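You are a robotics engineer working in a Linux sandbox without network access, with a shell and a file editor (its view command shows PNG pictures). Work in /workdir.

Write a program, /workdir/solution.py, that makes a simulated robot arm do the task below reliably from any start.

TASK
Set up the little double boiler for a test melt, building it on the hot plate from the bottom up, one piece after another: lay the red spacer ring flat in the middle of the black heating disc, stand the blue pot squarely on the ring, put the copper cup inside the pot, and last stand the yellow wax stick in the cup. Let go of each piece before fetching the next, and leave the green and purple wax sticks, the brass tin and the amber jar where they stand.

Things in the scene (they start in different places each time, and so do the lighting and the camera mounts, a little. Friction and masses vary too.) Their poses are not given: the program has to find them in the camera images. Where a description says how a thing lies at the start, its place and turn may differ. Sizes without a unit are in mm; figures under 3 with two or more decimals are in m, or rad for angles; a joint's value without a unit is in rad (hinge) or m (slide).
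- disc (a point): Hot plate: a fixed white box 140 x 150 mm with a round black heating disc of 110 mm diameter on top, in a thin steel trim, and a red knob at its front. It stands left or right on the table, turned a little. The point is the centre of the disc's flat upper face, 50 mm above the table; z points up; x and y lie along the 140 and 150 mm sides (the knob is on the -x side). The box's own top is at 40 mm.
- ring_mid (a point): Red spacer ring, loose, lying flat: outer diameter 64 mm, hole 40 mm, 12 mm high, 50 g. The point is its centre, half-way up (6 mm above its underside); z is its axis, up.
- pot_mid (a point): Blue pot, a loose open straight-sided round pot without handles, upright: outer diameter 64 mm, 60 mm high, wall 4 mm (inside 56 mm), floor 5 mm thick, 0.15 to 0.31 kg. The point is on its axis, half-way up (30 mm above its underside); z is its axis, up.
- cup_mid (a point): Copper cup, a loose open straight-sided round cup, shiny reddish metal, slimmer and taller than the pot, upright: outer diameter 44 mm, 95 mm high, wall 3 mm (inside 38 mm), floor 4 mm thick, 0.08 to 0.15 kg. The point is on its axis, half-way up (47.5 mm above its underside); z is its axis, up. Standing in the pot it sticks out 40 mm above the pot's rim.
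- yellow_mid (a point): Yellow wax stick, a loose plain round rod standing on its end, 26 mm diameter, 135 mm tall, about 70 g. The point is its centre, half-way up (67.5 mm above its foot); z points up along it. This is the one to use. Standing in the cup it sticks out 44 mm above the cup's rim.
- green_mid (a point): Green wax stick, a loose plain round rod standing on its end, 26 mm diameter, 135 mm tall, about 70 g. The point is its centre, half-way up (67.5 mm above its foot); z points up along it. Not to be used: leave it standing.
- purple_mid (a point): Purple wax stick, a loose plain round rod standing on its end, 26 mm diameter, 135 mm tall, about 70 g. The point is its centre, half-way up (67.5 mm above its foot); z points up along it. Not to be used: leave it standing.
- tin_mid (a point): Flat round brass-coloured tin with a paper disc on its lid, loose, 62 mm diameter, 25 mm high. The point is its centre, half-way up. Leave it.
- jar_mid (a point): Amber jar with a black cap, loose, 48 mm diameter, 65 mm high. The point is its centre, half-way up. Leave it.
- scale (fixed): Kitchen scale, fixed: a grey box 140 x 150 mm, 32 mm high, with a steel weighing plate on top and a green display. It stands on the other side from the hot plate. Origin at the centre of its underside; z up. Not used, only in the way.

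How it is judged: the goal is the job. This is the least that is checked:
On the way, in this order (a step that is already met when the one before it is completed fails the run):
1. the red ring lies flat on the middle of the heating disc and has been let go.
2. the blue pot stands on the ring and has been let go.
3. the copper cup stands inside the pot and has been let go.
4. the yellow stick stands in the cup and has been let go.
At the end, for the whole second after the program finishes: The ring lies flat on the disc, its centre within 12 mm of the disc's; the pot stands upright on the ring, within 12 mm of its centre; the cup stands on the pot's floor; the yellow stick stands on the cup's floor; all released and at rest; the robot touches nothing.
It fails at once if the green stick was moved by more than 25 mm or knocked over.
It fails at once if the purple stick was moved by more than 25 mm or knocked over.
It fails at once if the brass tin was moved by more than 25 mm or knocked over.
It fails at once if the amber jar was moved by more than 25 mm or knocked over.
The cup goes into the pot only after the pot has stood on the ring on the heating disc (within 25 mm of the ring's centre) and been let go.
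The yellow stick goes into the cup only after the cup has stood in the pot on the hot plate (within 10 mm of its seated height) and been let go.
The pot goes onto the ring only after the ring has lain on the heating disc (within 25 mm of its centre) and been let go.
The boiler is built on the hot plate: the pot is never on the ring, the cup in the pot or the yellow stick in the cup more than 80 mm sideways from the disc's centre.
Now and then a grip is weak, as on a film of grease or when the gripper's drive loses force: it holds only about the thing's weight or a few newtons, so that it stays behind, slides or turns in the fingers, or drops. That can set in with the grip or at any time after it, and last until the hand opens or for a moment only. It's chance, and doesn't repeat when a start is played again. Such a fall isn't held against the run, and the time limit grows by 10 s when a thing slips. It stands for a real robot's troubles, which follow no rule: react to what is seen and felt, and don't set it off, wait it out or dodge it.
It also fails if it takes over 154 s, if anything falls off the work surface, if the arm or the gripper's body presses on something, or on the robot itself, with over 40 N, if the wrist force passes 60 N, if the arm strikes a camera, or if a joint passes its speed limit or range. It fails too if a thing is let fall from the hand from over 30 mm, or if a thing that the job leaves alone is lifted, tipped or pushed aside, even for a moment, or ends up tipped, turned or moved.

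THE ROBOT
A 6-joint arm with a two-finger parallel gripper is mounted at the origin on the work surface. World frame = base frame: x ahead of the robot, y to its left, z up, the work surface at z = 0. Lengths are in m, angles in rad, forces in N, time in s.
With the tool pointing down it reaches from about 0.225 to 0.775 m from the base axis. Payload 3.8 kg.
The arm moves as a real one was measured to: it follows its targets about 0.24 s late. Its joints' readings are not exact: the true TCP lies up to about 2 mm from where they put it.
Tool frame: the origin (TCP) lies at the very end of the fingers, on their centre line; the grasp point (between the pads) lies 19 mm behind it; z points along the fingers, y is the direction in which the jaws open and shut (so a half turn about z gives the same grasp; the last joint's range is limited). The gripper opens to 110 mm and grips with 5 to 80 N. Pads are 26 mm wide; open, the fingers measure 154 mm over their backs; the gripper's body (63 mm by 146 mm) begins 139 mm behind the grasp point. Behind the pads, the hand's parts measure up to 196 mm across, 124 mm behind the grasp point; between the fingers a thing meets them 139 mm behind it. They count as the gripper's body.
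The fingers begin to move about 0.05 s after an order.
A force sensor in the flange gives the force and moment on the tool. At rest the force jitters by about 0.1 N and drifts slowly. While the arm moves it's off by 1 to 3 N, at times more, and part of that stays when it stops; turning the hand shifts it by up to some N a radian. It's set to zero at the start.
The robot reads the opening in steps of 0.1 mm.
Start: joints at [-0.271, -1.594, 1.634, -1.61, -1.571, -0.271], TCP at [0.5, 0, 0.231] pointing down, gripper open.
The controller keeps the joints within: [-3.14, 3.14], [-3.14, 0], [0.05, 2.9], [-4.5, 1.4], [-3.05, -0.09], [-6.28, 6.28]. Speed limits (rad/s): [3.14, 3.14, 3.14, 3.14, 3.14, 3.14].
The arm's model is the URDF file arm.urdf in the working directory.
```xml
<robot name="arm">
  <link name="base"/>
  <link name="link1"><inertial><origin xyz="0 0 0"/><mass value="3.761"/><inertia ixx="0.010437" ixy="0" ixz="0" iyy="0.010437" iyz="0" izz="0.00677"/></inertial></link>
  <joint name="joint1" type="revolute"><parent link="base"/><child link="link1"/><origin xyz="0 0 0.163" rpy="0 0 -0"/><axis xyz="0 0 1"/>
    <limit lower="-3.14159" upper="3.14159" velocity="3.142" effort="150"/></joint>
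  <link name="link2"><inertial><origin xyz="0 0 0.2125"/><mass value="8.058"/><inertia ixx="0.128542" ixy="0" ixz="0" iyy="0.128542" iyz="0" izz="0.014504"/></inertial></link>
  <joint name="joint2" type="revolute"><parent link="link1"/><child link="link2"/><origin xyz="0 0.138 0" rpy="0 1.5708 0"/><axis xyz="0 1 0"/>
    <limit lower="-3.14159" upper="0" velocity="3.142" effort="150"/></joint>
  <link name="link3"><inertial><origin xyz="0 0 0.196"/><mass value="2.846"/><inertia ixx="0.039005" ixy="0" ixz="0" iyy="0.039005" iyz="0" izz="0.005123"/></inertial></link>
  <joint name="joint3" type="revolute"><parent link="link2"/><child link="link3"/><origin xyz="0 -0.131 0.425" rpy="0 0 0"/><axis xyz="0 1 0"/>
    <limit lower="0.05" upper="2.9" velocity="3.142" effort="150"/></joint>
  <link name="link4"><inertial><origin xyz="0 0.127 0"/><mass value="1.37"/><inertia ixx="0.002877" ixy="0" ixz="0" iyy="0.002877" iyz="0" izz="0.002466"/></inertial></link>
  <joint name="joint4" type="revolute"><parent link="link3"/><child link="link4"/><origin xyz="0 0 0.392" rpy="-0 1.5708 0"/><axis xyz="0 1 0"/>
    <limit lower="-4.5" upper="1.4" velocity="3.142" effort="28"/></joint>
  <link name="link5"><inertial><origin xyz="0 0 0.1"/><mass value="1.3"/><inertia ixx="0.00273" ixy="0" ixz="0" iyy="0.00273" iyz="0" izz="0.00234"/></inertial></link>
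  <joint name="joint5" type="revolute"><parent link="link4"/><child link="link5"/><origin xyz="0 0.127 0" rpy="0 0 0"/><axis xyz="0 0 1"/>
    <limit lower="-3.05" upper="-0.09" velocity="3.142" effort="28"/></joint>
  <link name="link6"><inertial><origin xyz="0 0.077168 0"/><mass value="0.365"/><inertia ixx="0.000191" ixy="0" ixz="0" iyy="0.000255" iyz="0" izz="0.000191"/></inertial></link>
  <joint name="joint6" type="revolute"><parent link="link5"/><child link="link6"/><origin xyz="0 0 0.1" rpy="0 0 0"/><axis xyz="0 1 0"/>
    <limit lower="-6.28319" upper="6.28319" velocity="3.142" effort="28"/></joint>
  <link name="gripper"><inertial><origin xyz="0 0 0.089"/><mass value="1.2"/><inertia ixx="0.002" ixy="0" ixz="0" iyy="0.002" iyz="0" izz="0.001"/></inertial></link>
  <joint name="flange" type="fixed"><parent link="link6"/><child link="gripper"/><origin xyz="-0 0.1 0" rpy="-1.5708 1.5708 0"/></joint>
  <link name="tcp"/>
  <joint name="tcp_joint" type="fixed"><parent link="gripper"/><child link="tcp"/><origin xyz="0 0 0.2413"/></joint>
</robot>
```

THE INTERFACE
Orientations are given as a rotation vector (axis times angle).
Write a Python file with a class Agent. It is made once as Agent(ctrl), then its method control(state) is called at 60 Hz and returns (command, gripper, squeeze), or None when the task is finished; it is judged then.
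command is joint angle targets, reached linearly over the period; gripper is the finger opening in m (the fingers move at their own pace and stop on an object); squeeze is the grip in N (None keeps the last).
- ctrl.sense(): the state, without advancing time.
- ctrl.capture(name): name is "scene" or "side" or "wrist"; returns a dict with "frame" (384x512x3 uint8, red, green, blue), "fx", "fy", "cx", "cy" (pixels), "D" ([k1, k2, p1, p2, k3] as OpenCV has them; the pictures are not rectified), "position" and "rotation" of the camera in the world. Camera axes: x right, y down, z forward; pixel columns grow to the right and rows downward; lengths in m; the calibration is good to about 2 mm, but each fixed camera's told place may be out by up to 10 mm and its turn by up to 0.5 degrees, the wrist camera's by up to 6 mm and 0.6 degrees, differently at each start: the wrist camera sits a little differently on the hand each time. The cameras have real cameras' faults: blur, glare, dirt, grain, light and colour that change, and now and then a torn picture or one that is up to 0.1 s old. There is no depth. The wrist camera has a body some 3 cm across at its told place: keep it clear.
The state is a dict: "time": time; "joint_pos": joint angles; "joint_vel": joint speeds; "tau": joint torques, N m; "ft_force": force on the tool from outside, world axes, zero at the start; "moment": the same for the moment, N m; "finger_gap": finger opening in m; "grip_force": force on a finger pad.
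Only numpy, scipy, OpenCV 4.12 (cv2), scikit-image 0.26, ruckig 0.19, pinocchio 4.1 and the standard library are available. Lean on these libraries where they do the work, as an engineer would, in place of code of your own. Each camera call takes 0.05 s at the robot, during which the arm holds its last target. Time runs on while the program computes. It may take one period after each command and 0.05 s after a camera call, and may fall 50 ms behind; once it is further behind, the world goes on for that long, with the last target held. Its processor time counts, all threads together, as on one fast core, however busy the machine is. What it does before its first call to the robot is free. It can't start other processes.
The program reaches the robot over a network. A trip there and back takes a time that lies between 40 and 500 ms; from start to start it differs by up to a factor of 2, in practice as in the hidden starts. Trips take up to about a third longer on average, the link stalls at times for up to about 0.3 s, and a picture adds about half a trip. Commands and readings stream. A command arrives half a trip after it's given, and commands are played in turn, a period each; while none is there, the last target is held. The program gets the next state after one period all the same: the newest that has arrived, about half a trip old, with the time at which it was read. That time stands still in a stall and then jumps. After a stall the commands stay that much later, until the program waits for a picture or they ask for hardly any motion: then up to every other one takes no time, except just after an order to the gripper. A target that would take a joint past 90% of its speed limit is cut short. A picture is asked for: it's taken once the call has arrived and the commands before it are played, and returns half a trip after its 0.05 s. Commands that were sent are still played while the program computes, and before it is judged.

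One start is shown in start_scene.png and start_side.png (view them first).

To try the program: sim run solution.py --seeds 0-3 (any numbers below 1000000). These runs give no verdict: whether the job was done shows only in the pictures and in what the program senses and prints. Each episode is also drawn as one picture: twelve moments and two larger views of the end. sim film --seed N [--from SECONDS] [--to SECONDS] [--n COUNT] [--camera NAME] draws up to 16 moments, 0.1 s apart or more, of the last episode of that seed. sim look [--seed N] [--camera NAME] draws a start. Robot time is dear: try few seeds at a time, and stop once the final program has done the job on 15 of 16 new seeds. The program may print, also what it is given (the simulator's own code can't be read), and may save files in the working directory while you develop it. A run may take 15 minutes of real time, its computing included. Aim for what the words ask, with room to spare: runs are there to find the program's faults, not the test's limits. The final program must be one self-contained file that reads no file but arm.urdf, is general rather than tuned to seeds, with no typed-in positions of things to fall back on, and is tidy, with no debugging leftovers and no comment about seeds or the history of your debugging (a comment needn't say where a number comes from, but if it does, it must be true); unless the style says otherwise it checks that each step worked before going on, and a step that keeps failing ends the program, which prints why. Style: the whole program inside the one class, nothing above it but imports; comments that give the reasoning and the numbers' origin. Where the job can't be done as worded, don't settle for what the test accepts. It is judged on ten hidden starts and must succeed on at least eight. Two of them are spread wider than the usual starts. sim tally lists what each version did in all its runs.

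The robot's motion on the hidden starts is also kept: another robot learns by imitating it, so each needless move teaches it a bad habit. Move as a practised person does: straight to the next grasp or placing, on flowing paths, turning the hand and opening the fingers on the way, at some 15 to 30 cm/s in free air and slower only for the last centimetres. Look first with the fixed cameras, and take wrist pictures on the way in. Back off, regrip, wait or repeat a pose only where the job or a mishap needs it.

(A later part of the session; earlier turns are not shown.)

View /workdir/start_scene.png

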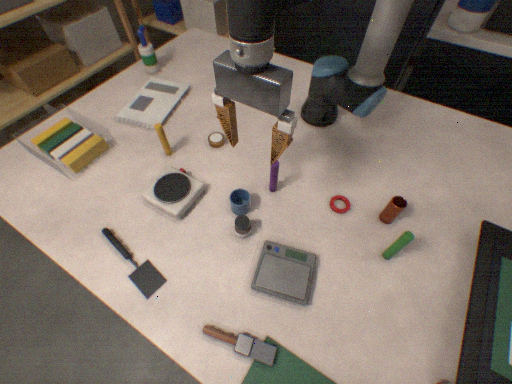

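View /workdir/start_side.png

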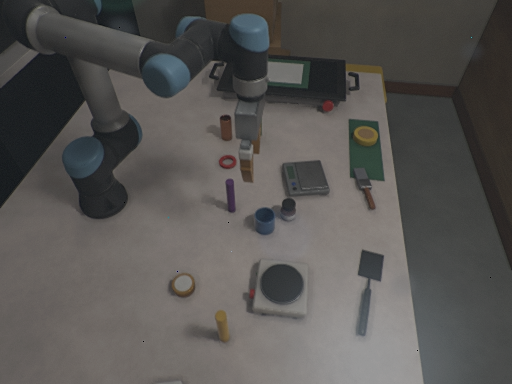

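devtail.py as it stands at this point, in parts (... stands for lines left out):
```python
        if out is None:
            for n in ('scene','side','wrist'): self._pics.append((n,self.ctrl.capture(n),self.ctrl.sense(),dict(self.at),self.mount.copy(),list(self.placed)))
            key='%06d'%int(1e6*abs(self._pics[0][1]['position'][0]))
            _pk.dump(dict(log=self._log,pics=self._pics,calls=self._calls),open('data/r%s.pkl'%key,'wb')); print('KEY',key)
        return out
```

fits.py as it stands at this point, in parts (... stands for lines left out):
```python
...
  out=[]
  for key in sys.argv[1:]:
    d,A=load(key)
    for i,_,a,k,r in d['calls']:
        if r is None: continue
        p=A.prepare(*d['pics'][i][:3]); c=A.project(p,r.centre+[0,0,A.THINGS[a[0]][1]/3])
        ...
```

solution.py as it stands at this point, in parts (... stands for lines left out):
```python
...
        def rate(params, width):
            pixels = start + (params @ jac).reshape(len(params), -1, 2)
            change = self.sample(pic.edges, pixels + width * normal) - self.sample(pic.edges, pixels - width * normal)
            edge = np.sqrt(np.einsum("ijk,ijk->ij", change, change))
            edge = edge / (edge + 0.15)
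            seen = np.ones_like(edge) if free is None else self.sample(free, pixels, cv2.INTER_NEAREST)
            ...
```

```bash
cd /workdir; cp solution.py v1.py; cat > solution.py <<'E'
import itertools
from collections import deque
from types import SimpleNamespace

import cv2
import numpy as np
import pinocchio as pin
from ruckig import InputParameter, Ruckig, Trajectory


class Agent:
    """Builds the double boiler: ring on disc, pot on ring, cup in pot, yellow stick in cup.

    The job is one generator, which control() advances a period at a time. A hand pose is
    (x, y, z, yaw, pitch): the fingertips' place, and a turn about the vertical and then about the
    jaws' axis, away from pointing straight down. Lengths are in m.
    """

    # Radius and height are the task's. Hue, spread (degrees) and strength describe a thing's colour
    # against the table's, as measured in sample pictures; things without a hue are found as dark
    # patches. The survey takes them in this order, the most distinctive first.
    THINGS = {
        "ring": (0.032, 0.012, 28, 27, 0.45),
        "cup": (0.022, 0.095, 48, 27, 0.40),
        "yellow": (0.013, 0.135, 76, 27, 0.40),
        "pot": (0.032, 0.060, 243, 55, 0.15),
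        "green": (0.013, 0.135, 140, 55, 0.15),
        "purple": (0.013, 0.135, 320, 50, 0.18),
        "tin": (0.031, 0.025, 70, 30, 0.28),
        "disc": (0.055, 0.050, None, None, 1.0),
        "scale": (0.072, 0.032, None, None, 0.5),
        "jar": (0.024, 0.065, None, None, 0.9),
    }
    # seat: height of the piece's underside in the stack; rim: height of what it must pass over
    # (both summed from the task's sizes). tips: fingertips above its underside, which leaves 6 mm
    # over the rim when it is seated. play: how far off centre it may sit (the job allows ring and
    # pot 12 mm; cup and stick have 6 mm of room, and the stick can lean). The squeeze holds several
    # times the weight, yet lets a piece that meets a rim slide before the wrist is overloaded.
    PIECES = {
        "ring": SimpleNamespace(base="disc", seat=0.050, rim=0.050, tips=0.003, bore=0.020, play=0.007, squeeze=18),
        "pot": SimpleNamespace(base="ring", seat=0.062, rim=0.062, tips=0.020, bore=0.028, play=0.007, squeeze=20),
        "cup": SimpleNamespace(base="pot", seat=0.067, rim=0.122, tips=0.061, bore=0.019, play=0.010, squeeze=15),
        "yellow": SimpleNamespace(base="cup", seat=0.071, rim=0.162, tips=0.097, bore=0, play=0.015, squeeze=15),
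    }
    UP = np.array([0.0, 0.0, 1.0])
    DOWN = np.diag([-1.0, 1.0, -1.0])  # the tool's axes at the start
    DT = 1 / 60
    CELL = 0.005  # search grid: about two pixels of a fixed camera
    SPARE = 0.026  # the jaws open this much wider than a piece
    TRIES = 6

    class Mishap(Exception):
        """A step did not work; look again and retry."""

    class Stuck(Exception):
        """The job cannot go on."""

    def __init__(self, ctrl):
        self.ctrl = ctrl
        cv2.setNumThreads(1)
        self.model = pin.buildModelFromUrdf("arm.urdf")
        self.data = self.model.createData()
        self.tcp = self.model.getFrameId("tcp")
        self.grid = np.stack(np.meshgrid(np.arange(0.1, 0.8, self.CELL), np.arange(-0.56, 0.56, self.CELL),
                                         indexing="ij"), -1)
        reach = np.linalg.norm(self.grid, axis=2)
        self.reachable = (reach > 0.225) & (reach < 0.785)
        self.eye = None  # the wrist camera on the hand, as told
        self.mount = np.zeros(6)  # its measured shift and turn from there
        self.bias = {name: np.zeros(3) for name in ("scene", "side", "wrist")}
        self.cameras = {}
        self.at = {}  # centre of each thing
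        self.axis = dict.fromkeys(self.THINGS, self.UP)
        self.turn = {}  # yaw of the two boxes
        self.done = []
        self.held = None
        self.state = ctrl.sense()
        self.push = deque(maxlen=30)  # the last half second of upward force on the tool
        self.q = np.array(self.state["joint_pos"])
        self.pose = np.r_[self.fk(self.q).translation, 0, 0]
        self.steps = np.zeros((0, 5))  # planned changes of the pose, a row per period
        self.opening, self.squeeze = 0.11, 20
        self.script = self.job()

    def control(self, state):
        self.state = state
        self.push.append(state["ft_force"][2])
        try:
            next(self.script)
        except StopIteration:
            return None
        if len(self.steps):
            self.pose, self.steps = self.pose + self.steps[0], self.steps[1:]
            self.q = self.ik(self.pose, self.q)[0]
        return self.q, self.opening, self.squeeze

    def say(self, text):
        print(f"{self.state['time']:5.1f} s: {text}")

    # ---------------------------------------------------------------- the job

    def job(self):
        tries = dict.fromkeys(self.PIECES, 0)
        try:
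            self.survey()
            while todo := [name for name in self.PIECES if name not in self.done]:
                name = todo[0]
                tries[name] += 1
                if tries[name] > self.TRIES:
                    raise self.Stuck(f"the {name} is still not in place after {self.TRIES} tries")
                try:
                    yield from self.build(name)
                except self.Mishap as what:
                    self.say(what)
                    yield from self.recover(name)
            self.say("the boiler is built")
        except self.Stuck as why:
            self.say(f"giving up: {why}")
        self.shift((0, 0, np.clip(0.25 - self.goal()[2], 0, 0.08)), 0.2)
        yield from self.run()

    def build(self, name):
        if self.axis[name][2] < 0.5:
            yield from self.stand_up(name)
        yield from self.approach(name)
        if not self.seated(name):
            yield from self.grasp(name)
            yield from self.deliver(name)
        if not self.seated(name):
            self.say(f"the {name} does not sit right yet")
            return
        self.done.append(name)
        self.say(f"the {name} is in place, {1000 * self.off_centre(name):.0f} mm off centre")

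    def off_centre(self, name):
        return np.linalg.norm((self.at[name] - self.at[self.PIECES[name].base])[:2])

    def seated(self, name):
        piece = self.PIECES[name]
        underside = self.at[name][2] - self.THINGS[name][1] / 2
        return self.off_centre(name) < piece.play and abs(underside - piece.seat) < 0.01

    def approach(self, name):
        """Bring the open hand over a standing piece, and measure the piece on the way in."""
        r, h = self.THINGS[name][:2]
        gap = 2 * r + self.SPARE
        grip = self.at[name] + (self.PIECES[name].tips - h / 2) * self.UP
        yaw = self.best_yaw(grip, gap, name)
        self.travel(np.r_[self.at[name] + (h / 2 + 0.025) * self.UP, yaw, 0], self.hull(max(gap, self.opening)), 0.04)
        yield from self.run(len(self.steps) // 2)
        self.opening = gap
        yield from self.run(12)
        yield from self.sight(name, 0.021)

    def grasp(self, name):
        h = self.THINGS[name][1]
        grip = self.at[name] + (self.PIECES[name].tips - h / 2) * self.UP
        yield from self.close_on(name, np.r_[grip, self.goal()[3:]], self.PIECES[name].squeeze)

    def close_on(self, name, pose, squeeze):
        """Go down to `pose` and grip the piece."""
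        self.line_up(pose)
        self.shift(pose[:3] - self.goal()[:3], 0.14, delay=max(len(self.steps) - 25, 0))
        if not (yield from self.run(until=lambda: self.pressing(12))):
            yield from self.wait(1, lambda: np.linalg.norm(self.hand().translation - pose[:3]) < 0.003)
        if np.linalg.norm(self.hand().translation - pose[:3]) > 0.005:
            self.back_off(0.03)
            yield from self.run()
            raise self.Mishap(f"the fingers met something on the way to the {name}")
        width = 2 * self.THINGS[name][0]
        for _ in range(2):
            self.opening, self.squeeze = 0.0, squeeze
            firm = yield from self.wait(0.8, lambda: self.state["grip_force"] > 0.6 * squeeze)
            if abs(self.state["finger_gap"] - width) > 0.008:  # the pads give by 2 to 4 mm
                break
            if firm:
                hand = self.hand()
                self.held = SimpleNamespace(name=name, centre=hand.actInv(self.at[name]) * (1, 0, 1),
                                            axis=hand.rotation.T @ self.axis[name])
                return
            self.say(f"the grip on the {name} is weak; gripping anew")
            yield from self.let_go(name)
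        yield from self.let_go(name)
        self.shift((0, 0, 0.06), 0.2)
        yield from self.run()
        raise self.Mishap(f"no hold on the {name}")

    def deliver(self, name):
        """Carry the held piece to the stack, seat it, let go and measure where it stands."""
        r, h = self.THINGS[name][:2]
        piece = self.PIECES[name]

        def seat():
            return np.r_[self.at[piece.base][:2], piece.seat + h / 2]

        yaw = self.best_yaw(seat() + (piece.tips - h / 2) * self.UP, 2 * r + self.SPARE, name, "disc", *self.done)
        hover = self.placing(seat() + (piece.rim - piece.seat + 0.025) * self.UP, yaw)
        self.travel(hover, self.hull(2 * r, self.load()), 0.015)
        yield from self.run(10)
        for _ in range(3):
            doubt = yield from self.check_grip()
            pose = self.placing(seat(), yaw)
            if pose[2] < piece.rim + 0.001:  # the piece has moved up the fingers: they would meet the rim
                break
            if (yield from self.lower(pose, doubt)):
                yield from self.let_go(name)
                self.at[name] = seat()
                yield from self.sight(name, 0.012)
                return
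            self.say(f"the {name} touched too early; looking again")
            self.back_off(0.03)
            yield from self.run()
        yield from self.put_aside()

    def placing(self, centre, yaw):
        """The hand pose that holds the piece upright with its centre at `centre`."""
        x, _, z = self.DOWN @ self.held.axis
        pose = np.array([0, 0, 0, yaw, -np.arctan2(x, z)])
        pose[:3] = centre - self.frame(pose).rotation @ self.held.centre
        return pose

    def lower(self, pose, doubt=0.0):
        """Lower the held piece until it bears. False if it touches well above `pose`."""
        self.line_up(pose)
        slack = 0.002 + doubt  # the TCP's height is good to 2 mm
        self.shift((0, 0, min(pose[2] + slack - self.goal()[2], 0)), 0.12, delay=max(len(self.steps) - 25, 0))
        creep = 2 * slack + 0.002
        ticks = round(creep / 0.007 / self.DT)  # at 7 mm/s the arm's lag adds only some 8 N
        self.add((0, 0, -creep), np.full(ticks, 1 / ticks), max(len(self.steps) - 8, 0))

        def height():
            return self.hand().translation[2] - pose[2]

        if not (yield from self.run(until=lambda: self.pressing(3.5 if height() < slack + 0.002 else 8))):
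            yield from self.wait(0.3, lambda: self.pressing(3.5))
        self.back_off(0)
        return height() < slack + 0.008

    def let_go(self, name):
        self.held = None
        self.opening = 2 * self.THINGS[name][0] + self.SPARE
        yield from self.wait(1, lambda: self.state["finger_gap"] > self.opening - 0.008)

    # ---------------------------------------------------------------- after a mishap

    def recover(self, name):
        """Stop, and find the piece again wherever it has come to rest."""
        self.halt()
        self.held = None
        self.opening = 2 * self.THINGS[name][0] + self.SPARE
        lost_at = self.hand().translation[:2]
        yield from self.run()
        last = None
        for look in range(12):
            found = self.find_piece(name, lost_at)
            if found.score > 0.25:
                if last is not None and np.linalg.norm(found.centre - last) < 0.006:
                    break
                last = found.centre
                yield from self.wait(0.2)
            elif look % 2:  # the hand may be hiding it: move up and to one side
                x, y = self.goal()[:2]
                bearing = np.arctan2(y, x) - np.copysign(0.45, y)
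                aside = np.array([0.48 * np.cos(bearing), 0.48 * np.sin(bearing), 0.26, bearing, 0])
                self.travel(aside, self.hull(self.opening), skip=[name])
                yield from self.run()
        else:
            raise self.Stuck(f"the {name} cannot be found at rest within reach")
        self.at[name], self.axis[name] = found.centre, found.axis
        self.say(f"the {name} {'stands' if found.axis[2] else 'lies'} at {found.centre.round(3)}")
        # A piece that fell beside the stack may have shifted the one below it, so check that again.
        fell_near = np.linalg.norm(lost_at - self.at["disc"][:2]) < 0.1
        if self.done and fell_near and self.off_centre(name) > 0.025:
            self.done.pop()

    def find_piece(self, name, near):
        pics = [self.picture(camera) for camera in self.bias]
        r, h = self.THINGS[name][:2]
        piece = self.PIECES[name]
        allowed = self.reachable & (np.linalg.norm(self.grid - near, axis=2) < 0.5)
        support = np.zeros(allowed.shape)
        for other, at in self.at.items():
            inside = self.distance(other, self.grid) <= 0
            if other in self.turn:
                support[inside] = self.THINGS[other][1]
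            elif other != name and other not in self.done:
                allowed &= ~inside
        stack = np.linalg.norm(self.grid - self.at[piece.base][:2], axis=2) < 0.02
        finds = [self.search(pics, name, allowed, np.where(stack, piece.seat, support) + h / 2)]
        if name != "ring":
            finds += [self.search(pics, name, allowed, support + r, np.array([np.cos(a), np.sin(a), 0]))
                      for a in np.radians(range(0, 180, 12))]
        found = max(finds, key=lambda f: f.score)
        found.centre = self.blend(found)
        return found

    def stand_up(self, name):
        """Grip a fallen piece with the hand leaning over its top end, and lean the other way to right it."""
        r = self.THINGS[name][0]
        gap = 2 * r + self.SPARE
        for _ in range(3):
            pose = self.leaning_grasp(name, gap)
            self.opening = gap
            self.travel(pose + (0, 0, 2 * r + 0.03, 0, 0), self.hull(gap), 0.02)
            yield from self.run()
            yield from self.wait(0.3)
            seen = yield from self.sight(name, 0.03)
            if not self.PIECES[name].bore or self.is_open(seen.pic, name):
                break
            self.axis[name] = -self.axis[name]
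        else:
            raise self.Mishap(f"cannot tell the open end of the {name}")
        yield from self.close_on(name, self.leaning_grasp(name, gap), 30)
        yield from self.put_aside()

    def leaning_grasp(self, name, gap):
        r, h = self.THINGS[name][:2]
        poses, leans = [], []
        ends = (1,) if self.PIECES[name].bore else (1, -1)  # a stick stands on either end
        for end, flip, lean in itertools.product(ends, (1, -1), np.radians((45, 30, 15, 60))):
            axis = end * self.axis[name]
            pose = np.r_[self.at[name] + (h / 2 - 0.025) * axis, self.near_yaw(np.arctan2(*(flip * axis)[1::-1])), flip * lean]
            # The tips pass the axis by 12 mm, unless their 13 mm corners would come within 3 mm of the table.
            pose[:3] += min(0.012, (r - 0.003 - 0.013 * np.sin(lean)) / np.cos(lean)) * self.frame(pose).rotation[:, 2]
            poses.append(pose)
            leans.append((abs(lean - np.pi / 4), axis))
        poses = np.array(poses)
        under = [box for box in self.turn if self.distance(box, self.at[name][:2]) <= 0]
        room = self.clearance(poses, self.hull(gap), [name, *under])
        cost = -np.minimum(room, 0.015) + [0.005 * off for off, _ in leans] + 0.002 * np.abs(poses - self.goal())[:, 3:].sum(1)
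        for i in np.argsort(cost):
            if room[i] > 0.003 and self.attainable(poses[i]):
                self.axis[name] = leans[i][1]
                return poses[i]
        raise self.Stuck(f"there is no room to grip the fallen {name}")

    def put_aside(self):
        """Stand the held piece on a free patch of table, to be gripped anew from above."""
        name = self.held.name
        r, h = self.THINGS[name][:2]
        here = self.goal()
        spots = self.grid[::6, ::6].reshape(-1, 2)
        free = np.min([self.distance(other, spots) for other in self.at if other != name], axis=0)
        # The middle of the arm's reach, no further out than the hot plate and clear of everything.
        spots = spots[(free > r + 0.055) & (np.linalg.norm(spots, axis=1) > 0.35) & (np.abs(spots[:, 1]) < 0.4)
                      & (np.linalg.norm(spots, axis=1) < np.linalg.norm(self.at["disc"][:2]))]
        options = [(spot, self.near_yaw(here[3] + turn)) for spot in spots for turn in np.radians(range(-180, 180, 30))]
        options.sort(key=lambda o: np.linalg.norm(o[0] - here[:2]) + 0.1 * abs(o[1] - here[3]))
        hull = self.hull(2 * r + self.SPARE)
        for spot, yaw in options:
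            pose = self.placing(np.r_[spot, h / 2], yaw)
            if self.clearance(pose[None], hull, [name])[0] > 0.02 and self.attainable(pose):
                break
        else:
            raise self.Stuck(f"there is no room to stand the {name} down")
        self.travel(pose + (0, 0, 0.03, 0, 0), self.hull(2 * r, self.load()), 0.01)
        yield from self.run()
        doubt = yield from self.check_grip()
        yield from self.lower(self.placing(np.r_[spot, h / 2], yaw), doubt + 0.003)
        yield from self.let_go(name)
        self.at[name], self.axis[name] = np.r_[spot, h / 2], self.UP
        self.say(f"the {name} is stood down at {self.at[name].round(3)}")

    # ---------------------------------------------------------------- moving

    def fk(self, q):
        pin.framesForwardKinematics(self.model, self.data, np.asarray(q))
        return self.data.oMf[self.tcp].copy()

    def ik(self, pose, q, rounds=3):
        goal = self.frame(pose)
        low, high = self.model.lowerPositionLimit + 0.03, self.model.upperPositionLimit - 0.03
        for _ in range(rounds):
            error = pin.log6(self.fk(q).actInv(goal)).vector
            jac = pin.computeFrameJacobian(self.model, self.data, q, self.tcp)
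            step = jac.T @ np.linalg.solve(jac @ jac.T + 1e-5 * np.eye(6), error)
            q = np.clip(q + step / max(1, np.abs(step).max() / 0.4), low, high)
        return q, np.linalg.norm(error)

    def frame(self, pose):
        return pin.SE3(pin.rpy.rpyToMatrix(0, pose[4], pose[3]) @ self.DOWN, np.array(pose[:3]))

    def hand(self):
        return self.fk(self.state["joint_pos"])

    def goal(self):
        return self.pose + self.steps.sum(0)

    def near_yaw(self, yaw):
        """The same heading within half a turn of the arm's own, which keeps the last joint in range."""
        bearing = np.arctan2(*self.goal()[1::-1])
        return bearing + (yaw - bearing + np.pi) % (2 * np.pi) - np.pi

    def profile(self, distance, speed, accel):
        """The share of a jerk-limited move that falls in each period."""
        if distance < 1e-6:
            return np.ones(1)
        wish, curve = InputParameter(1), Trajectory(1)
        wish.target_position = [distance]
        wish.max_velocity, wish.max_acceleration, wish.max_jerk = [speed], [accel], [7 * accel]
        Ruckig(1).calculate(wish, curve)
        times = np.linspace(0, curve.duration, int(curve.duration / self.DT) + 2)
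        return np.diff([curve.at_time(t)[0][0] for t in times]) / distance

    def add(self, change, profile, delay=0):
        """Lay a move over those already planned; overlapping moves round each other's corners."""
        end = delay + len(profile)
        self.steps = np.pad(self.steps, ((0, max(end - len(self.steps), 0)), (0, 0)))
        self.steps[delay:end, :len(change)] += np.outer(profile, change)

    @staticmethod
    def extent(change):
        """A move's length, with turns counted so that 0.25 m/s is about 1.2 rad/s of yaw or 0.7 of pitch."""
        return max(np.linalg.norm(change[:3]), *(np.abs(change[3:]) * (0.2, 0.35)[:len(change) - 3]), 0)

    def shift(self, change, speed, delay=0):
        self.add(change, self.profile(self.extent(change), speed, 0.6), delay)

    def line_up(self, pose):
        self.shift((pose - self.goal()) * (1, 1, 0, 1, 1), 0.05)

    def travel(self, target, hull, above=0.0, skip=()):
        """Rise, cross and sink to `target` as one arc, overlapping the three as far as things allow."""
        start = self.goal()
        change = (target - start) * (1, 1, 0, 1, 1)
        across = self.profile(self.extent(change), 0.26, 0.7)
        shares, done = np.linspace(0, 1, 30), np.cumsum(across)
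        floor = self.floor(start + shares[:, None] * change, hull, skip)
        need = np.interp(done, shares, floor)
        moved = done * self.extent(change)
        need[(moved < 0.002) | (moved > moved[-1] - 0.002)] = 0  # both ends are known to be clear
        top = max(need.max(), start[2], target[2] + above)
        up, down = self.profile(top - start[2], 0.22, 0.8), self.profile(top - target[2], 0.18, 0.6)
        rising = start[2] + (top - start[2]) * np.cumsum(up)
        sinking = top - (top - target[2]) * np.cumsum(down)
        ticks = np.arange(len(across))
        cross_at = max(0, (np.searchsorted(rising, need - 1e-6) - ticks).max())
        last_high = (ticks - np.searchsorted(-sinking, 1e-6 - need))[need > target[2]].max(initial=0)
        sink_at = max(cross_at + max(len(across) + min(14, len(down) // 2) - len(down), last_high), len(up) - 6)
        begin = max(len(self.steps) - 6, 0)
        self.add((0, 0, top - start[2]), up, begin)
        self.add(change, across, begin + cross_at)
        self.add((0, 0, target[2] - top), down, begin + sink_at)

    def halt(self):
        """Brake along the planned path within a quarter of a second."""
        path = np.vstack([np.zeros(5), np.cumsum(self.steps, axis=0)])
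        times = np.r_[0, np.cumsum(np.linspace(1, 0, 15))]
        self.steps = np.diff([np.interp(times, np.arange(len(path)), part) for part in path.T]).T

    def back_off(self, rise):
        """The targets run ahead of the arm: take them back to its height, then rise."""
        self.steps = self.steps[:0]
        self.add((0, 0, self.hand().translation[2] - self.pose[2]), np.full(3, 1 / 3))
        self.shift((0, 0, rise), 0.15)

    def pressing(self, force):
        """The force sensor's zero wanders in motion, so compare with a moment ago."""
        push = np.array(self.push)
        return push[-2:].min() - np.median(push[:20]) > force

    def run(self, left=0, until=None):
        """Play the plan until `left` periods of it remain. True if `until` came first."""
        while len(self.steps) > left:
            if (yield from self.wait(self.DT, until)):
                return True
        return False

    def wait(self, seconds, until=None):
        for _ in range(round(seconds / self.DT)):
            if self.held and self.state["finger_gap"] < 2 * self.THINGS[self.held.name][0] - 0.010:
                raise self.Mishap(f"the {self.held.name} slipped out of the fingers")
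            if until and until():
                return True
            yield
        return False

    # ---------------------------------------------------------------- room for the hand

    def hull(self, gap, load=()):
        """Points on the hand, in the tool frame: the task's sizes, and wedge fingers as the wrist camera shows them."""
        points = [(x, side * (gap / 2 + share * min(0.004 + 0.48 * depth, 0.043)), -depth)
                  for depth in (0, 0.02, 0.04, 0.06, 0.08, 0.11) for side in (-1, 1)
                  for x in (-0.014, 0.014) for share in (0, 0.5, 1)]
        points += itertools.product((-0.016, 0.016), np.linspace(-0.098, 0.098, 9), [-0.143])
        points += itertools.product((-0.032, 0, 0.032), np.linspace(-0.073, 0.073, 7), (-0.158, -0.2, -0.24))
        points += itertools.product((-0.015, 0.015), repeat=3) + self.eye.translation[None, :0].tolist()[0] if False else []
        points += list(self.eye.translation + np.array(list(itertools.product((-0.015, 0.015), repeat=3))))
        return np.array(points + list(load))

    def load(self):
        """Points on the held piece's foot, and on where the foot would be if it slid 20 mm."""
        r, h = self.THINGS[self.held.name][:2]
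        across = np.cross(self.held.axis, (0, 1, 0))
        rim = [r * (np.cos(a) * across + (0, np.sin(a), 0)) for a in np.radians(range(0, 360, 30))]
        return [self.held.centre - depth * self.held.axis + point for point in rim + [np.zeros(3)]
                for depth in (h / 2, h / 2 + min(0.02, h / 2))]

    def distance(self, name, xy):
        """How far points are from a thing, seen from above."""
        r, h = self.THINGS[name][:2]
        offset = xy - self.at[name][:2]
        if name in self.turn:  # a 140 x 150 mm box; the hot plate's knob adds 20 mm at its front
            knob = 0.01 * (name == "disc")
            local = offset @ pin.exp3(self.turn[name] * self.UP)[:2, :2] + (knob, 0)
            return np.linalg.norm(np.maximum(np.abs(local) - (0.07 + knob, 0.075), 0), axis=-1)
        axis = self.axis[name][:2]
        return np.linalg.norm(offset - np.clip(offset @ axis, -h / 2, h / 2)[..., None] * axis, axis=-1) - r

    def surroundings(self, poses, hull, skip):
        """Heights of the hull's points at each pose, their distances from the things, and the things' tops."""
        points = np.array([hull @ self.frame(pose).rotation.T + pose[:3] for pose in poses])
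        names = [name for name in self.at if name not in skip and not (self.held and name == self.held.name)]
        tops = [self.at[n][2] + (self.THINGS[n][1] / 2 if self.axis[n][2] else self.THINGS[n][0]) for n in names]
        return points[..., 2], np.stack([self.distance(n, points[..., :2]) for n in names], -1), np.array(tops)

    def clearance(self, poses, hull, skip):
        """Room round the hand at each pose. Heights are known about three times better than places."""
        z, gaps, tops = self.surroundings(poses, hull, skip)
        return np.maximum(gaps, 3 * (z[..., None] - tops)).min((1, 2))

    def floor(self, poses, hull, skip):
        """The lowest TCP height at each pose that passes everything with 15 mm to spare."""
        z, gaps, tops = self.surroundings(poses * (1, 1, 0, 1, 1), hull, skip)
        return (np.where(gaps < 0.015, tops, 0).max(2) - z).max(1) + 0.015

    def best_yaw(self, tips, gap, *skip):
        """The pieces are round, so turn the hand only as far as it takes to keep 25 mm from the neighbours."""
        now = self.goal()[3]
        yaws = now + np.radians(np.arange(-180, 181, 10))
        yaws = yaws[np.abs(yaws - np.arctan2(tips[1], tips[0])) < 2.3]
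        room = self.clearance(np.array([[*tips, yaw, 0] for yaw in yaws]), self.hull(gap), skip)
        return yaws[(np.minimum(room, 0.025) - 0.004 * np.abs(yaws - now)).argmax()]

    def attainable(self, pose):
        """Can the arm take a leaning pose, and the one 12 cm above it, clear of things, cameras and itself?"""
        start, q = self.goal(), self.q
        raised = pose + (0, 0, 0.12, 0, 0)
        for way in [*np.linspace(start, raised, 8), pose]:
            q, error = self.ik(way, q, 6)
            if error > 1e-3 or q[2] < 0.3 or abs(q[4] + np.pi / 2) > 1.25:
                return False
            wrist = np.array([self.data.oMi[joint].translation for joint in (4, 5, 6)])
            if min(np.linalg.norm(wrist - camera, axis=1).min() for camera in self.cameras.values()) < 0.16:
                return False
        # The wrist's housings are some 6 cm in radius, and the sticks 135 mm tall.
        return wrist[:, 2].min() > 0.2 and np.linalg.norm(wrist[:, :2], axis=1).min() > 0.22

    # ---------------------------------------------------------------- pictures

    def picture(self, name):
        shot = self.ctrl.capture(name)
        self.state = self.ctrl.sense()
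        return self.prepare(name, shot, self.state)

    def prepare(self, name, shot, state):
        """Work out the camera's pose, what the robot hides, and each pixel's colour against the table's."""
        pic = SimpleNamespace(name=name, maps={}, gap=state["finger_gap"], hand=self.fk(state["joint_pos"]),
                              D=shot["D"], f=np.array([shot["fx"], shot["fy"]]), c=np.array([shot["cx"], shot["cy"]]),
                              pose=pin.SE3(pin.exp3(np.array(shot["rotation"])), np.array(shot["position"])))
        if name == "wrist":
            if self.eye is None:
                self.eye = pic.hand.actInv(pic.pose)
            pic.hand = pic.pose * self.eye.inverse()  # where the hand was when the picture was taken
            pic.pose = pic.hand * self.mounted(self.mount)
        else:
            self.cameras[name] = pic.pose.translation.copy()
        pic.free = self.unhidden(pic, state["joint_pos"])
        log = cv2.log(cv2.GaussianBlur(shot["frame"].astype(np.float32), (0, 0), 0.7) + 4)
        small = cv2.resize(log, None, fx=1 / 8, fy=1 / 8, interpolation=cv2.INTER_AREA)
        table = pic.free[4::8, 4::8].astype(np.float32)
        if name != "wrist":
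            area = self.project(pic, np.c_[self.grid[self.reachable][::50], np.zeros(self.reachable.sum())[::50]])
            table *= cv2.fillConvexPoly(np.zeros_like(table), cv2.convexHull(np.int32(area / 8)), 1)
        # The table is the brighter majority. Smoothing over the pixels that resemble it gives its
        # colour everywhere, and dividing by that removes the light's tint and unevenness.
        lit = small[table > 0]
        ground = plain = np.median(lit[lit.sum(1) >= np.quantile(lit.sum(1), 0.4)], axis=0)
        opponent = np.float32([[1 / 3, 1 / 3, 1 / 3], [0.707, -0.707, 0], [0.408, 0.408, -0.816]])
        for blur in (10, 6, 4):
            off = (small - ground) @ opponent.T / np.float32([0.3, 0.1, 0.1])
            weight = (table * np.exp(-(off ** 2).sum(2)))[..., None]
            total = cv2.GaussianBlur(np.dstack([small * weight, weight]), (0, 0), blur)
            ground = (total[..., :3] + 1e-3 * plain) / (total[..., 3:] + 1e-3)
        relative = log - cv2.resize(ground, log.shape[1::-1])
        pic.light, pic.u, pic.v = cv2.split(cv2.transform(relative, opponent))
        pic.edges = cv2.transform(cv2.exp(relative), opponent * np.float32([[1], [2], [2]]))  # shadows count less
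        return pic

    def mounted(self, mount):
        return pin.SE3(pin.exp3(mount[3:]) @ self.eye.rotation, self.eye.translation + mount[:3])

    @staticmethod
    def project(pic, points, pose=None):
        """Pixels of points of any shape; these lenses have only the k1 and k2 terms."""
        pose = pic.pose if pose is None else pose
        local = (points - pose.translation) @ pose.rotation
        xy = local[..., :2] / np.maximum(local[..., 2:], 0.01)
        r2 = np.minimum(xy[..., :1] ** 2 + xy[..., 1:] ** 2, 2)
        return xy * (1 + r2 * (pic.D[0] + r2 * pic.D[1])) * pic.f + pic.c

    @staticmethod
    def sample(image, pixels, how=cv2.INTER_LINEAR):
        return cv2.remap(image, pixels.astype(np.float32), None, how)

    def unhidden(self, pic, q):
        """1 where the robot is not in the picture, padded by the doubt in the camera's place."""
        wrist = pic.name == "wrist"
        pad = 0.0015 if wrist else 0.010
        wedge = ((-pad, pad), (0.002 + pad, pad), (0.043 + pad, -0.08), (0.043 + pad, -0.158), (-pad, -0.158))
        parts = [[(x, side * (pic.gap / 2 + y), z) for x in (-0.013 - pad, 0.013 + pad) for y, z in wedge] for side in (-1, 1)]
        parts.append(list(itertools.product((-0.023 - 2 * pad, 0.04), (-0.08, 0.08), (-0.158, -0.16 if wrist else -0.25))))
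        parts = [np.array(part) @ pic.hand.rotation.T + pic.hand.translation for part in parts]
        if not wrist:  # the links, as 7 cm capsules; the upper arm's 425 mm is the URDF's
            self.fk(q)
            joints = [joint.translation for joint in self.data.oMi]
            chain = [*joints[:3], self.data.oMi[2].act(0.425 * self.UP), *joints[3:], pic.hand.act(-0.22 * self.UP)]
            ball = np.array([v for v in itertools.product((-1, 0, 1), repeat=3) if any(v)])
            ball = 0.07 * ball / np.linalg.norm(ball, axis=1, keepdims=True)
            parts += [np.vstack([a + ball, b + ball]) for a, b in itertools.pairwise(chain)]
        free = np.ones((384, 512), np.uint8)
        for part in parts:
            cv2.fillConvexPoly(free, cv2.convexHull(np.int32(self.project(pic, part).round())), 0)
        return free

    def likeness(self, pic, name):
        """How much each pixel has the thing's colour, from 0 to 1."""
        if name not in pic.maps:
            hue, spread, strength = self.THINGS[name][2:]
            if hue is None:
                value = -pic.light - 1.5 * np.maximum(cv2.magnitude(pic.u, pic.v) - 0.15, 0)
            else:
                c, s, t = np.float32([np.cos(np.radians(hue)), np.sin(np.radians(hue)), np.tan(np.radians(spread))])
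                value = pic.u * c + pic.v * s - np.abs(pic.v * c - pic.u * s) / t
            pic.maps[name] = np.clip(value / np.float32(strength), 0, 1)
        return pic.maps[name]

    # ---------------------------------------------------------------- finding things by colour and shape

    def survey(self):
        """Find everything from the start pose, with all three cameras."""
        for _ in range(3):
            pics = [self.picture(camera) for camera in self.bias]
            self.calibrate(pics[2])
            allowed, found = self.reachable.copy(), {}
            for name, (r, h, *_) in self.THINGS.items():
                if name == "scale":  # it stands on the other side from the hot plate, at any turn
                    side = allowed & (self.grid[..., 1] * found["disc"].centre[1] < 0)
                    side &= np.linalg.norm(self.grid - self.search(pics[:2], name, side, h / 2).centre[:2], axis=2) < 0.05
                    turns = {yaw: self.search(pics[:2], name, side, h / 2, yaw=yaw) for yaw in np.radians(range(-45, 45, 10))}
                    self.turn[name], found[name] = max(turns.items(), key=lambda item: item[1].score)
                else:
                    found[name] = self.search(pics, name, allowed, h / 2)
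                allowed &= np.linalg.norm(self.grid - found[name].centre[:2], axis=2) > r + 0.025
            missing = [name for name in found if found[name].score < 0.2]
            if not missing:
                break
        if needed := [name for name in missing if name in (*self.PIECES, "disc")]:
            raise self.Stuck(f"cannot see the {needed[0]}")
        # The fixed cameras are out by up to 15 mm; things that the wrist camera sees too tell by how much.
        for camera in self.cameras:
            offsets = [f.views[camera][0] - f.views["wrist"][0] for f in found.values() if {camera, "wrist"} <= f.views.keys()]
            if offsets:
                self.bias[camera][:2] = np.median(offsets, axis=0)
        self.at = {name: self.blend(f) for name, f in found.items()}
        # The red knob gives the hot plate's turn: pictures show it 85 mm from the disc, 0.3 rad off the -x axis.
        angles = np.radians(np.arange(-45, 81, 3))
        knob = self.at["disc"] - 0.085 * np.c_[np.cos(angles), np.sin(angles), 0 * angles]
        red = sum(self.sample(cv2.blur(self.likeness(pic, "ring") * pic.free, (5, 5)),
                              self.project(pic, knob + self.bias[pic.name])[None])[0] for pic in pics)
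        self.turn["disc"] = angles[red.argmax()] - 0.3

    def template(self, name):
        """Points just inside and just outside a thing's outline, as (sideways, towards the camera, along its axis)."""
        r, h = self.THINGS[name][:2]
        turn = np.radians(np.arange(15, 360, 30))

        def circle(radius, z):
            return np.c_[radius * np.cos(turn), radius * np.sin(turn), np.broadcast_to(z, 12)]

        def outline(radius, z):
            sides = [(side * radius, 0, share * z) for side in (-1, 1) for share in (-0.6, -0.2, 0.2, 0.6)]
            return np.vstack([circle(radius, np.where(np.sin(turn) > 0, -z, z)), sides])

        if name == "ring":  # its hole counts as outside, as does the tin's paper disc
            return circle(0.026, 0.003), np.vstack([outline(r + 0.008, h / 2)[:12], circle(0.008, 0)])
        if name == "tin":
            return outline(0.027, h / 2)[:12], np.vstack([outline(r + 0.008, h / 2)[:12], circle(0.012, h / 2)])
        if name in ("disc", "jar"):  # only their tops are dark
            return np.vstack([circle(r - 0.007, h / 2), circle(r / 3, h / 2)[::3]]), circle(r + 0.010, h / 2 - 0.005)
        if name == "scale":
            edge = np.array([(a, b) for a in np.linspace(-0.8, 0.8, 5) for b in (-1, 1)])
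            square = np.c_[np.vstack([edge, edge[:, ::-1]]), np.zeros(20)]
            return square * (0.064, 0.069, 0) + (0, 0, 0.01), square * (0.088, 0.093, 0)
        return outline(r - 0.006, h / 2 - 0.004), outline(r + 0.008, h / 2 + 0.003)

    def match(self, pic, name, centres, axis=UP, yaw=0.0):
        """For each trial centre: colour inside the outline less colour outside, and the share in view."""
        if name == "scale":
            frames = pin.exp3(self.UP * yaw).T
        else:
            view = pic.pose.translation - centres
            axes = axis * np.where(view @ axis < 0, -1, 1)[:, None]
            side = np.cross(view, axes)
            side /= np.linalg.norm(side, axis=1, keepdims=True) + 1e-9
            frames = np.stack([side, np.cross(axes, side), axes], 1)
        means, seen = [], []
        for points in self.template(name):
            pixels = self.project(pic, centres[:, None] + points @ frames)
            free = self.sample(pic.free, pixels, cv2.INTER_NEAREST)
            seen.append(free.mean(1))
            means.append((self.sample(self.likeness(pic, name), pixels) * free).sum(1) / np.maximum(free.sum(1), 1))
        return (means[0] - means[1]) * np.minimum(*seen), np.minimum(*seen)

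    def search(self, pics, name, allowed, z, axis=UP, yaw=0.0):
        """The grid cell where the pictures agree best, each allowed to be 10 mm out."""
        r, _, hue = self.THINGS[name][:3]
        if r > 0.05:  # half the resolution is enough for the big things
            allowed = allowed.copy()
            allowed[::2] = allowed[:, ::2] = False
        cells = np.dstack([self.grid, np.broadcast_to(z, allowed.shape)])
        total, weight, maps = np.zeros(allowed.shape), np.full(allowed.shape, 0.5), []
        for pic in pics:
            centres = cells[allowed] + self.bias[pic.name]
            pixels = self.project(pic, centres)[None]
            size = (2 * int(r * pic.f[0] / np.linalg.norm(centres.mean(0) - pic.pose.translation)) + 1,) * 2
            near = self.sample(cv2.blur(self.likeness(pic, name) * pic.free, size), pixels)[0] > (0.12 if hue else 0.3)
            score, seen = np.zeros(len(centres)), self.sample(cv2.blur(np.float32(pic.free), size), pixels)[0]
            if near.any():
                score[near], seen[near] = self.match(pic, name, centres[near], axis, yaw)
            maps.append(np.zeros(allowed.shape))
            maps[-1][allowed] = score
            total += 0.7 * cv2.dilate(maps[-1], np.ones((5, 5))) + 0.3 * maps[-1]
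            weight[allowed] += seen
        total *= allowed / weight
        i, j = np.unravel_index(total.argmax(), total.shape)
        window = np.s_[max(i - 4, 0):i + 5, max(j - 4, 0):j + 5]
        views = {}
        for pic, score in zip(pics, maps):
            if (best := score[window].max()) > 0.25:
                share = np.maximum(score[window] - 0.75 * best, 0)[..., None]
                xy = (self.grid[window] * share).sum((0, 1)) / share.sum()
                views[pic.name] = xy + self.bias[pic.name][:2], best
        return SimpleNamespace(score=total[i, j], centre=cells[i, j], axis=axis, views=views)

    def blend(self, found):
        if not found.views:
            return found.centre
        places = [xy - self.bias[camera][:2] for camera, (xy, _) in found.views.items()]
        return np.r_[np.average(places, axis=0, weights=[s ** 2 for _, s in found.views.values()]), found.centre[2]]

    # ---------------------------------------------------------------- measuring by edges, with the wrist camera

    def sight(self, name, reach):
        """Measure a piece that is not in the hand. A torn or late picture fits badly or at the wrong height: take another."""
        piece = self.PIECES[name]
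        in_stack = abs(self.at[name][2] - self.THINGS[name][1] / 2 - piece.seat) < 0.002
        for attempt in range(3):
            pic = self.picture("wrist")
            seen = self.measure(pic, name, self.locate(pic, name, reach), self.axis[name],
                                hinge=None if self.axis[name][2] else self.UP, hidden=in_stack * (piece.rim - piece.seat))
            if seen.edge > 0.16 - 0.04 * attempt and seen.colour > 0.15 and abs(seen.centre[2] - self.at[name][2]) < 0.007 + 0.003 * attempt:
                self.at[name], self.axis[name] = np.r_[seen.centre[:2], self.at[name][2]], seen.axis
                seen.pic = pic
                return seen
            yield from self.run()
        raise self.Mishap(f"the {name} is not where it should be")

    def locate(self, pic, name, reach):
        span = np.arange(-reach, reach + 1e-6, 0.003)
        trials = self.at[name] + np.stack(np.meshgrid(span, span, [0]), -1).reshape(-1, 3)
        return trials[self.match(pic, name, trials, self.axis[name])[0].argmax()]

    def check_grip(self):
        """See how the piece sits in the fingers, as it may have slid or turned. Returns the doubt in its height."""
        held = self.held
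        h = self.THINGS[held.name][1]
        for _ in range(2):
            pic = self.picture("wrist")
            yield from self.wait(self.DT, lambda: True)  # raises if the piece has gone meanwhile
            jaws, pads = pic.hand.rotation[:, 1], pic.hand.act(-0.019 * self.UP)
            centre, axis = pic.hand.act(held.centre), pic.hand.rotation @ held.axis
            if held.name == "ring":  # the first close look at the disc
                disc = self.measure(pic, "disc", self.at["disc"], self.UP)
                if disc.edge > 0.15 and abs(disc.centre[2] - self.at["disc"][2]) < 0.006:
                    self.at["disc"][:2] = disc.centre[:2]
            seen = self.measure(pic, held.name, centre, axis, jaws)
            if seen.edge > 0.2 and np.linalg.norm(seen.centre - centre) < 0.005:
                break
            for tilt, slide in itertools.product(np.radians((0, -7, 7, -16, 16)), np.arange(-0.01, min(0.04, h), 0.01)):
                turn = pin.exp3(tilt * jaws)
                trial = self.measure(pic, held.name, pads + turn @ (centre - pads) - slide * self.UP, turn @ axis, jaws)
                seen = max(seen, trial, key=lambda s: s.edge)
            if seen.edge > 0.15:
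                break
        else:
            return 0.01
        # What is within the measurement's own noise (4 mm of height, 3 degrees) is left as it was.
        foot = seen.centre - h / 2 * seen.axis
        slid = foot[2] - (centre - h / 2 * axis)[2]
        turned = held.name != "ring" and seen.axis @ axis < np.cos(np.radians(3))
        if abs(slid) < 0.004 and not turned:
            foot[2] -= slid
        else:
            self.say(f"the {held.name} has slid {-1000 * slid:.0f} mm and turned {np.degrees(np.arccos(min(seen.axis @ axis, 1))):.0f} degrees")
        axis = seen.axis if turned else axis
        held.centre, held.axis = pic.hand.actInv(foot + h / 2 * axis) * (1, 0, 1), pic.hand.rotation.T @ axis
        return 0.003 * (abs(slid) >= 0.004 or turned)

    def is_open(self, pic, name):
        return True

    def contour(self, name, centre, axis, eye, hidden=0.0):
        """The visible edges of a cylinder about its centre, as pairs of neighbouring points."""
        r, h = self.THINGS[name][:2]
        view = eye - centre
        axis = axis if view @ axis > 0 else -axis
        side = np.cross(view, axis)
        side /= np.linalg.norm(side)
        toward = np.cross(axis, side)

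        def arc(radius, z, half, count):
            turn = np.linspace(-half, half, count, endpoint=False)[:, None, None] + np.array([[0], [0.01]])
            return 0.988 * radius * (np.cos(turn) * toward + np.sin(turn) * side) + z * axis  # pictured 1.2% slimmer

        parts = [arc(r, h / 2, np.pi, 48)]
        if name == "disc":
            return parts[0]
        if self.PIECES[name].bore and abs(axis[2]) > 0.5:
            parts.append(arc(self.PIECES[name].bore, h / 2, np.pi, 40))
        if view @ toward > r:
            limb = np.arccos(r / (view @ toward))
            if not hidden:
                parts.append(arc(r, -h / 2, limb, 16))
            if name != "ring":
                z = np.linspace(hidden - h / 2, h / 2, 8 if abs(axis[2]) > 0.5 else 20)[:, None, None] + np.array([[0], [0.001]])
                parts += [r * (np.cos(limb) * toward + sign * np.sin(limb) * side) + z * axis for sign in (-1, 1)]
        return np.vstack(parts)

    def measure(self, pic, name, centre, axis, hinge=None, hidden=0.0):
        """Fit a cylinder's place, and its turn about `hinge` if given, to the edges near a guess."""
        count = 3 if hinge is None else 4
        for reach in ((0.007, 0.007, 0, 0), (0.002, 0.002, 0.006, 0)) if hinge is None else ((0.004, 0.003, 0, 0.06), (0.001, 0.001, 0.005, 0)):
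            points = self.contour(name, centre, axis, pic.pose.translation, hidden)

            def turn(p):
                return np.eye(3) if hinge is None else pin.exp3(p[3] * hinge)

            change, edge = self.align(pic, lambda p: self.project(pic, centre + p[:3] + points @ turn(p).T),
                                      (0.006, 0.006, 0.004, 0.04)[:count], reach[:count], pic.free)
            centre, axis = centre + change[:3], turn(change) @ axis
        return SimpleNamespace(centre=centre, axis=axis, edge=edge, colour=self.match(pic, name, centre[None], axis)[0][0])

    def calibrate(self, pic):
        """Find how the wrist camera sits on the hand from the fingers' outline, whose sizes come from sample pictures."""
        y = pic.gap / 2 - 0.0004
        lines = (((-0.0126, y, 0), (0.0126, y, 0), 14), ((0.0126, y, 0), (0.0126, y, -0.05), 10),
                 ((-0.0126, y + 0.001, 0), (-0.0126, y + 0.025, -0.05), 14))
        points = np.vstack([(a + (np.linspace(0.1, 0.9, count)[:, None, None] + [[0], [0.01]]) * np.subtract(b, a)) * (1, side, 1)
                            for a, b, count in lines for side in (-1, 1)])
        free = np.eye(6)[[0, 1, 2, 5]]  # a tilt looks just like a shift at the fingertips, where it matters
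        self.mount = np.zeros(6)
        for reach in ((0.009, 0.009, 0.004, 0), (0.001, 0.001, 0.002, 0)):
            change, _ = self.align(pic, lambda p: self.project(pic, points, self.mounted(self.mount + p @ free)),
                                   (0.005, 0.005, 0.004, 0.008), reach)
            self.mount = self.mount + change @ free
        pic.pose = pic.hand * self.mounted(self.mount)
        pic.free = self.unhidden(pic, self.q)

    def align(self, pic, outline, sigma, reach, free=None):
        """The parameters that lay `outline(parameters)` on the picture's edges, and how strong those are.

        A grid out to `reach`, a pixel apart, finds the right edges, and a pattern search refines the
        fit. `sigma` is a weak pull towards zero for what the picture leaves open.
        """
        count = len(sigma)
        pairs = outline(np.zeros(count))
        start, along = pairs[:, 0], pairs[:, 1] - pairs[:, 0]
        normal = along[:, ::-1] * (1, -1) / np.linalg.norm(along, axis=1, keepdims=True)
        jac = np.stack([(outline(step)[:, 0] - start) / 1e-4 for step in 1e-4 * np.eye(count)])

        def best_of(trials, width):
            pixels = start + np.tensordot(trials, jac, 1)
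            jump = self.sample(pic.edges, pixels + width * normal) - self.sample(pic.edges, pixels - width * normal)
            edge = np.sqrt(np.einsum("ijk,ijk->ij", jump, jump))
            edge = edge / (edge + 0.15) - 0.2  # saturating, so that glints cannot win; grain alone gives about 0
            seen = np.ones_like(edge) if free is None else self.sample(free, pixels, cv2.INTER_NEAREST)
            strength = (edge * seen).sum(1) / np.maximum(seen.sum(1), 0.6 * len(start))
            i = (strength - 0.004 * ((trials / sigma) ** 2).sum(1)).argmax()
            return trials[i], strength[i]

        across = (jac * normal).sum(2)
        spans = [np.linspace(-r, r, 2 * int(np.ceil(r * np.sqrt(np.mean(a ** 2)))) + 1) for r, a in zip(reach, across)]
        best, strength = best_of(np.stack(np.meshgrid(*spans), -1).reshape(-1, count), 1.2)
        per_pixel = np.linalg.inv(np.linalg.cholesky(across @ across.T / len(start) + np.diag(0.1 / np.square(sigma))))
        stencil = np.array(list(itertools.product((0, -1, 1), repeat=count))) @ per_pixel
        for size in (0.8, 0.5, 0.5, 0.3, 0.15, 0.07):
            best, strength = best_of(best + size * stencil, 0.8)
        return best, strength
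E
sed -i '/if False else \[\]/d' solution.py
cat > devtail.py <<'E'


import pickle as _pk, time as _tm, os as _os, json as _js
_Base = Agent
class Agent(_Base):
    def __init__(self, ctrl):
        self._log=[]; self._pics=[]; self._calls=[]; self._weak=False; self._last=None
        self._inj=INJECT; self._t0=None
        super().__init__(ctrl)
    def prepare(self, name, shot, state):
        self._pics.append((name,shot,state,{k:v.copy() for k,v in self.at.items()},self.mount.copy(),list(self.done)))
        pic=super().prepare(name,shot,state); pic.idx=len(self._pics)-1
        return pic
    def measure(self,pic,name,centre,axis,*a,**k):
        r=super().measure(pic,name,centre,axis,*a,**k)
        rec=(pic.idx,name,(centre,axis,*a),k,SimpleNamespace(**vars(r)))
        if self._calls and self._calls[-1][:2]==rec[:2]:
            if r.edge>self._calls[-1][4].edge: self._calls[-1]=rec
        else: self._calls.append(rec)
        return r
    def control(self, state):
        t=_tm.process_time()
        try: out=super().control(state)
        except Exception:
            import traceback; print(traceback.format_exc()); out=None
        weak=bool(self.held) and state['grip_force']<0.5*self.squeeze
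        if weak!=self._weak: print('   [dev] %.2f grip force %s %.1f gap %.1f'%(state['time'],'LOW' if weak else 'end',state['grip_force'],state['finger_gap']*1e3))
        self._weak=weak
        if self._inj and out is not None:
            n,delay,dur,extra=self._inj[0]
            if self._t0 is None and self.held and self.held.name==n: self._t0=state['time']+delay; self._k=0
            if self._t0 is not None and state['time']>self._t0:
                self._k+=1; out=(out[0],2*self.THINGS[n][0]+extra,out[2])
                if self._k>=dur: print('   [dev] injected',n,round(state['time'],2)); self._inj=self._inj[1:]; self._t0=None
        self._log.append((state,self.pose.copy(),self.q.copy(),self.opening,_tm.process_time()-t))
        if out is None:
            for n in ('scene','side','wrist'): self._pics.append((n,self.ctrl.capture(n),self.ctrl.sense(),dict(self.at),self.mount.copy(),list(self.done)))
            key='%06d'%int(1e6*abs(self._pics[0][1]['position'][0]))+('i' if INJECT else '')
            _pk.dump(dict(log=self._log,pics=self._pics,calls=self._calls,bias=self.bias),open('data/r%s.pkl'%key,'wb'))
            print('KEY',key,'pics',len(self._pics)-3,' '.join('%s%.0f/%.0f/%.0f'%(c[1][0],c[4].edge*100,c[4].colour*100,(c[4].centre-c[2][0])[2]*1e3) for c in self._calls))
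        return out
E
cat > go.sh <<'E'
#!/bin/bash
cd /workdir; (cat solution.py; echo; echo "INJECT=${2:-[]}"; cat devtail.py) > dev.py; sim run dev.py --seeds $1 2>&1 | sed 's/(forces smoothed.*limit)//' | grep -v printed: | tee -a runs.log
E
python - <<'E'
s=open('fits.py').read()
s=s.replace("for i,_,a,k,r in","for i,n,a,k,r in").replace("a[0]","n").replace("r.quality","r.edge")
open('fits.py','w').write(s)
E
./go.sh 2-4
```

```text
seed 2: ran (34.35 s, 0.56 s of it while the program computed)
  peaks : {'wrist_N': 10.67, 'joint_speed': 0.19}
      8.7 s: the ring is in place, 1 mm off centre
     15.3 s: the pot is in place, 1 mm off centre
     22.0 s: the cup is in place, 1 mm off centre
     31.6 s: the yellow is in place, 1 mm off centre
     31.6 s: the boiler is built
    KEY 878182 pics 15 r34/100/-7 d21/60/5 r30/82/-2 r30/100/-1 p26/92/2 p25/38/1 p21/54/1 c28/78/1 c25/36/1 c21/56/1 y30/72/-2 y34/43/-0 y32/63/1
seed 3: ran (34.63 s, 0.31 s of it while the program computed)
  peaks : {'wrist_N': 9.73, 'joint_speed': 0.37}
      6.3 s: the ring has slid 4 mm and turned 3 degrees
      8.7 s: the ring is in place, 1 mm off centre
     16.6 s: the pot is in place, 2 mm off centre
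     24.4 s: the cup is in place, 0 mm off centre
     31.9 s: the yellow is in place, 0 mm off centre
     31.9 s: the boiler is built
    KEY 878707 pics 15 r43/100/-3 d22/52/1 r35/82/-4 r40/98/0 p30/97/-0 p29/45/-0 p25/72/1 c32/85/1 c30/38/2 c32/60/1 y34/89/-3 y37/53/-1 y38/60/-1
seed 4: ran (35.83 s, 0.56 s of it while the program computed)
  peaks : {'wrist_N': 11.11, 'joint_speed': 0.38}
      8.7 s: the ring is in place, 0 mm off centre
     15.1 s: the pot is in place, 3 mm off centre
     22.4 s: the cup is in place, 0 mm off centre
     33.0 s: the yellow is in place, 1 mm off centre
     33.0 s: the boiler is built
    KEY 875851 pics 15 r38/100/-2 d24/52/-2 r31/87/-2 r40/100/0 p30/90/-0 p26/45/-1 p21/80/1 c32/81/1 c31/35/2 c32/58/3 y32/78/-3 y33/42/-2 y31/64/-1
seed 2 drawn, picture: /workdir/pics/film_17_2.png
seed 3 drawn, picture: /workdir/pics/film_17_3.png
seed 4 drawn, picture: /workdir/pics/film_17_4.png
3 run
```

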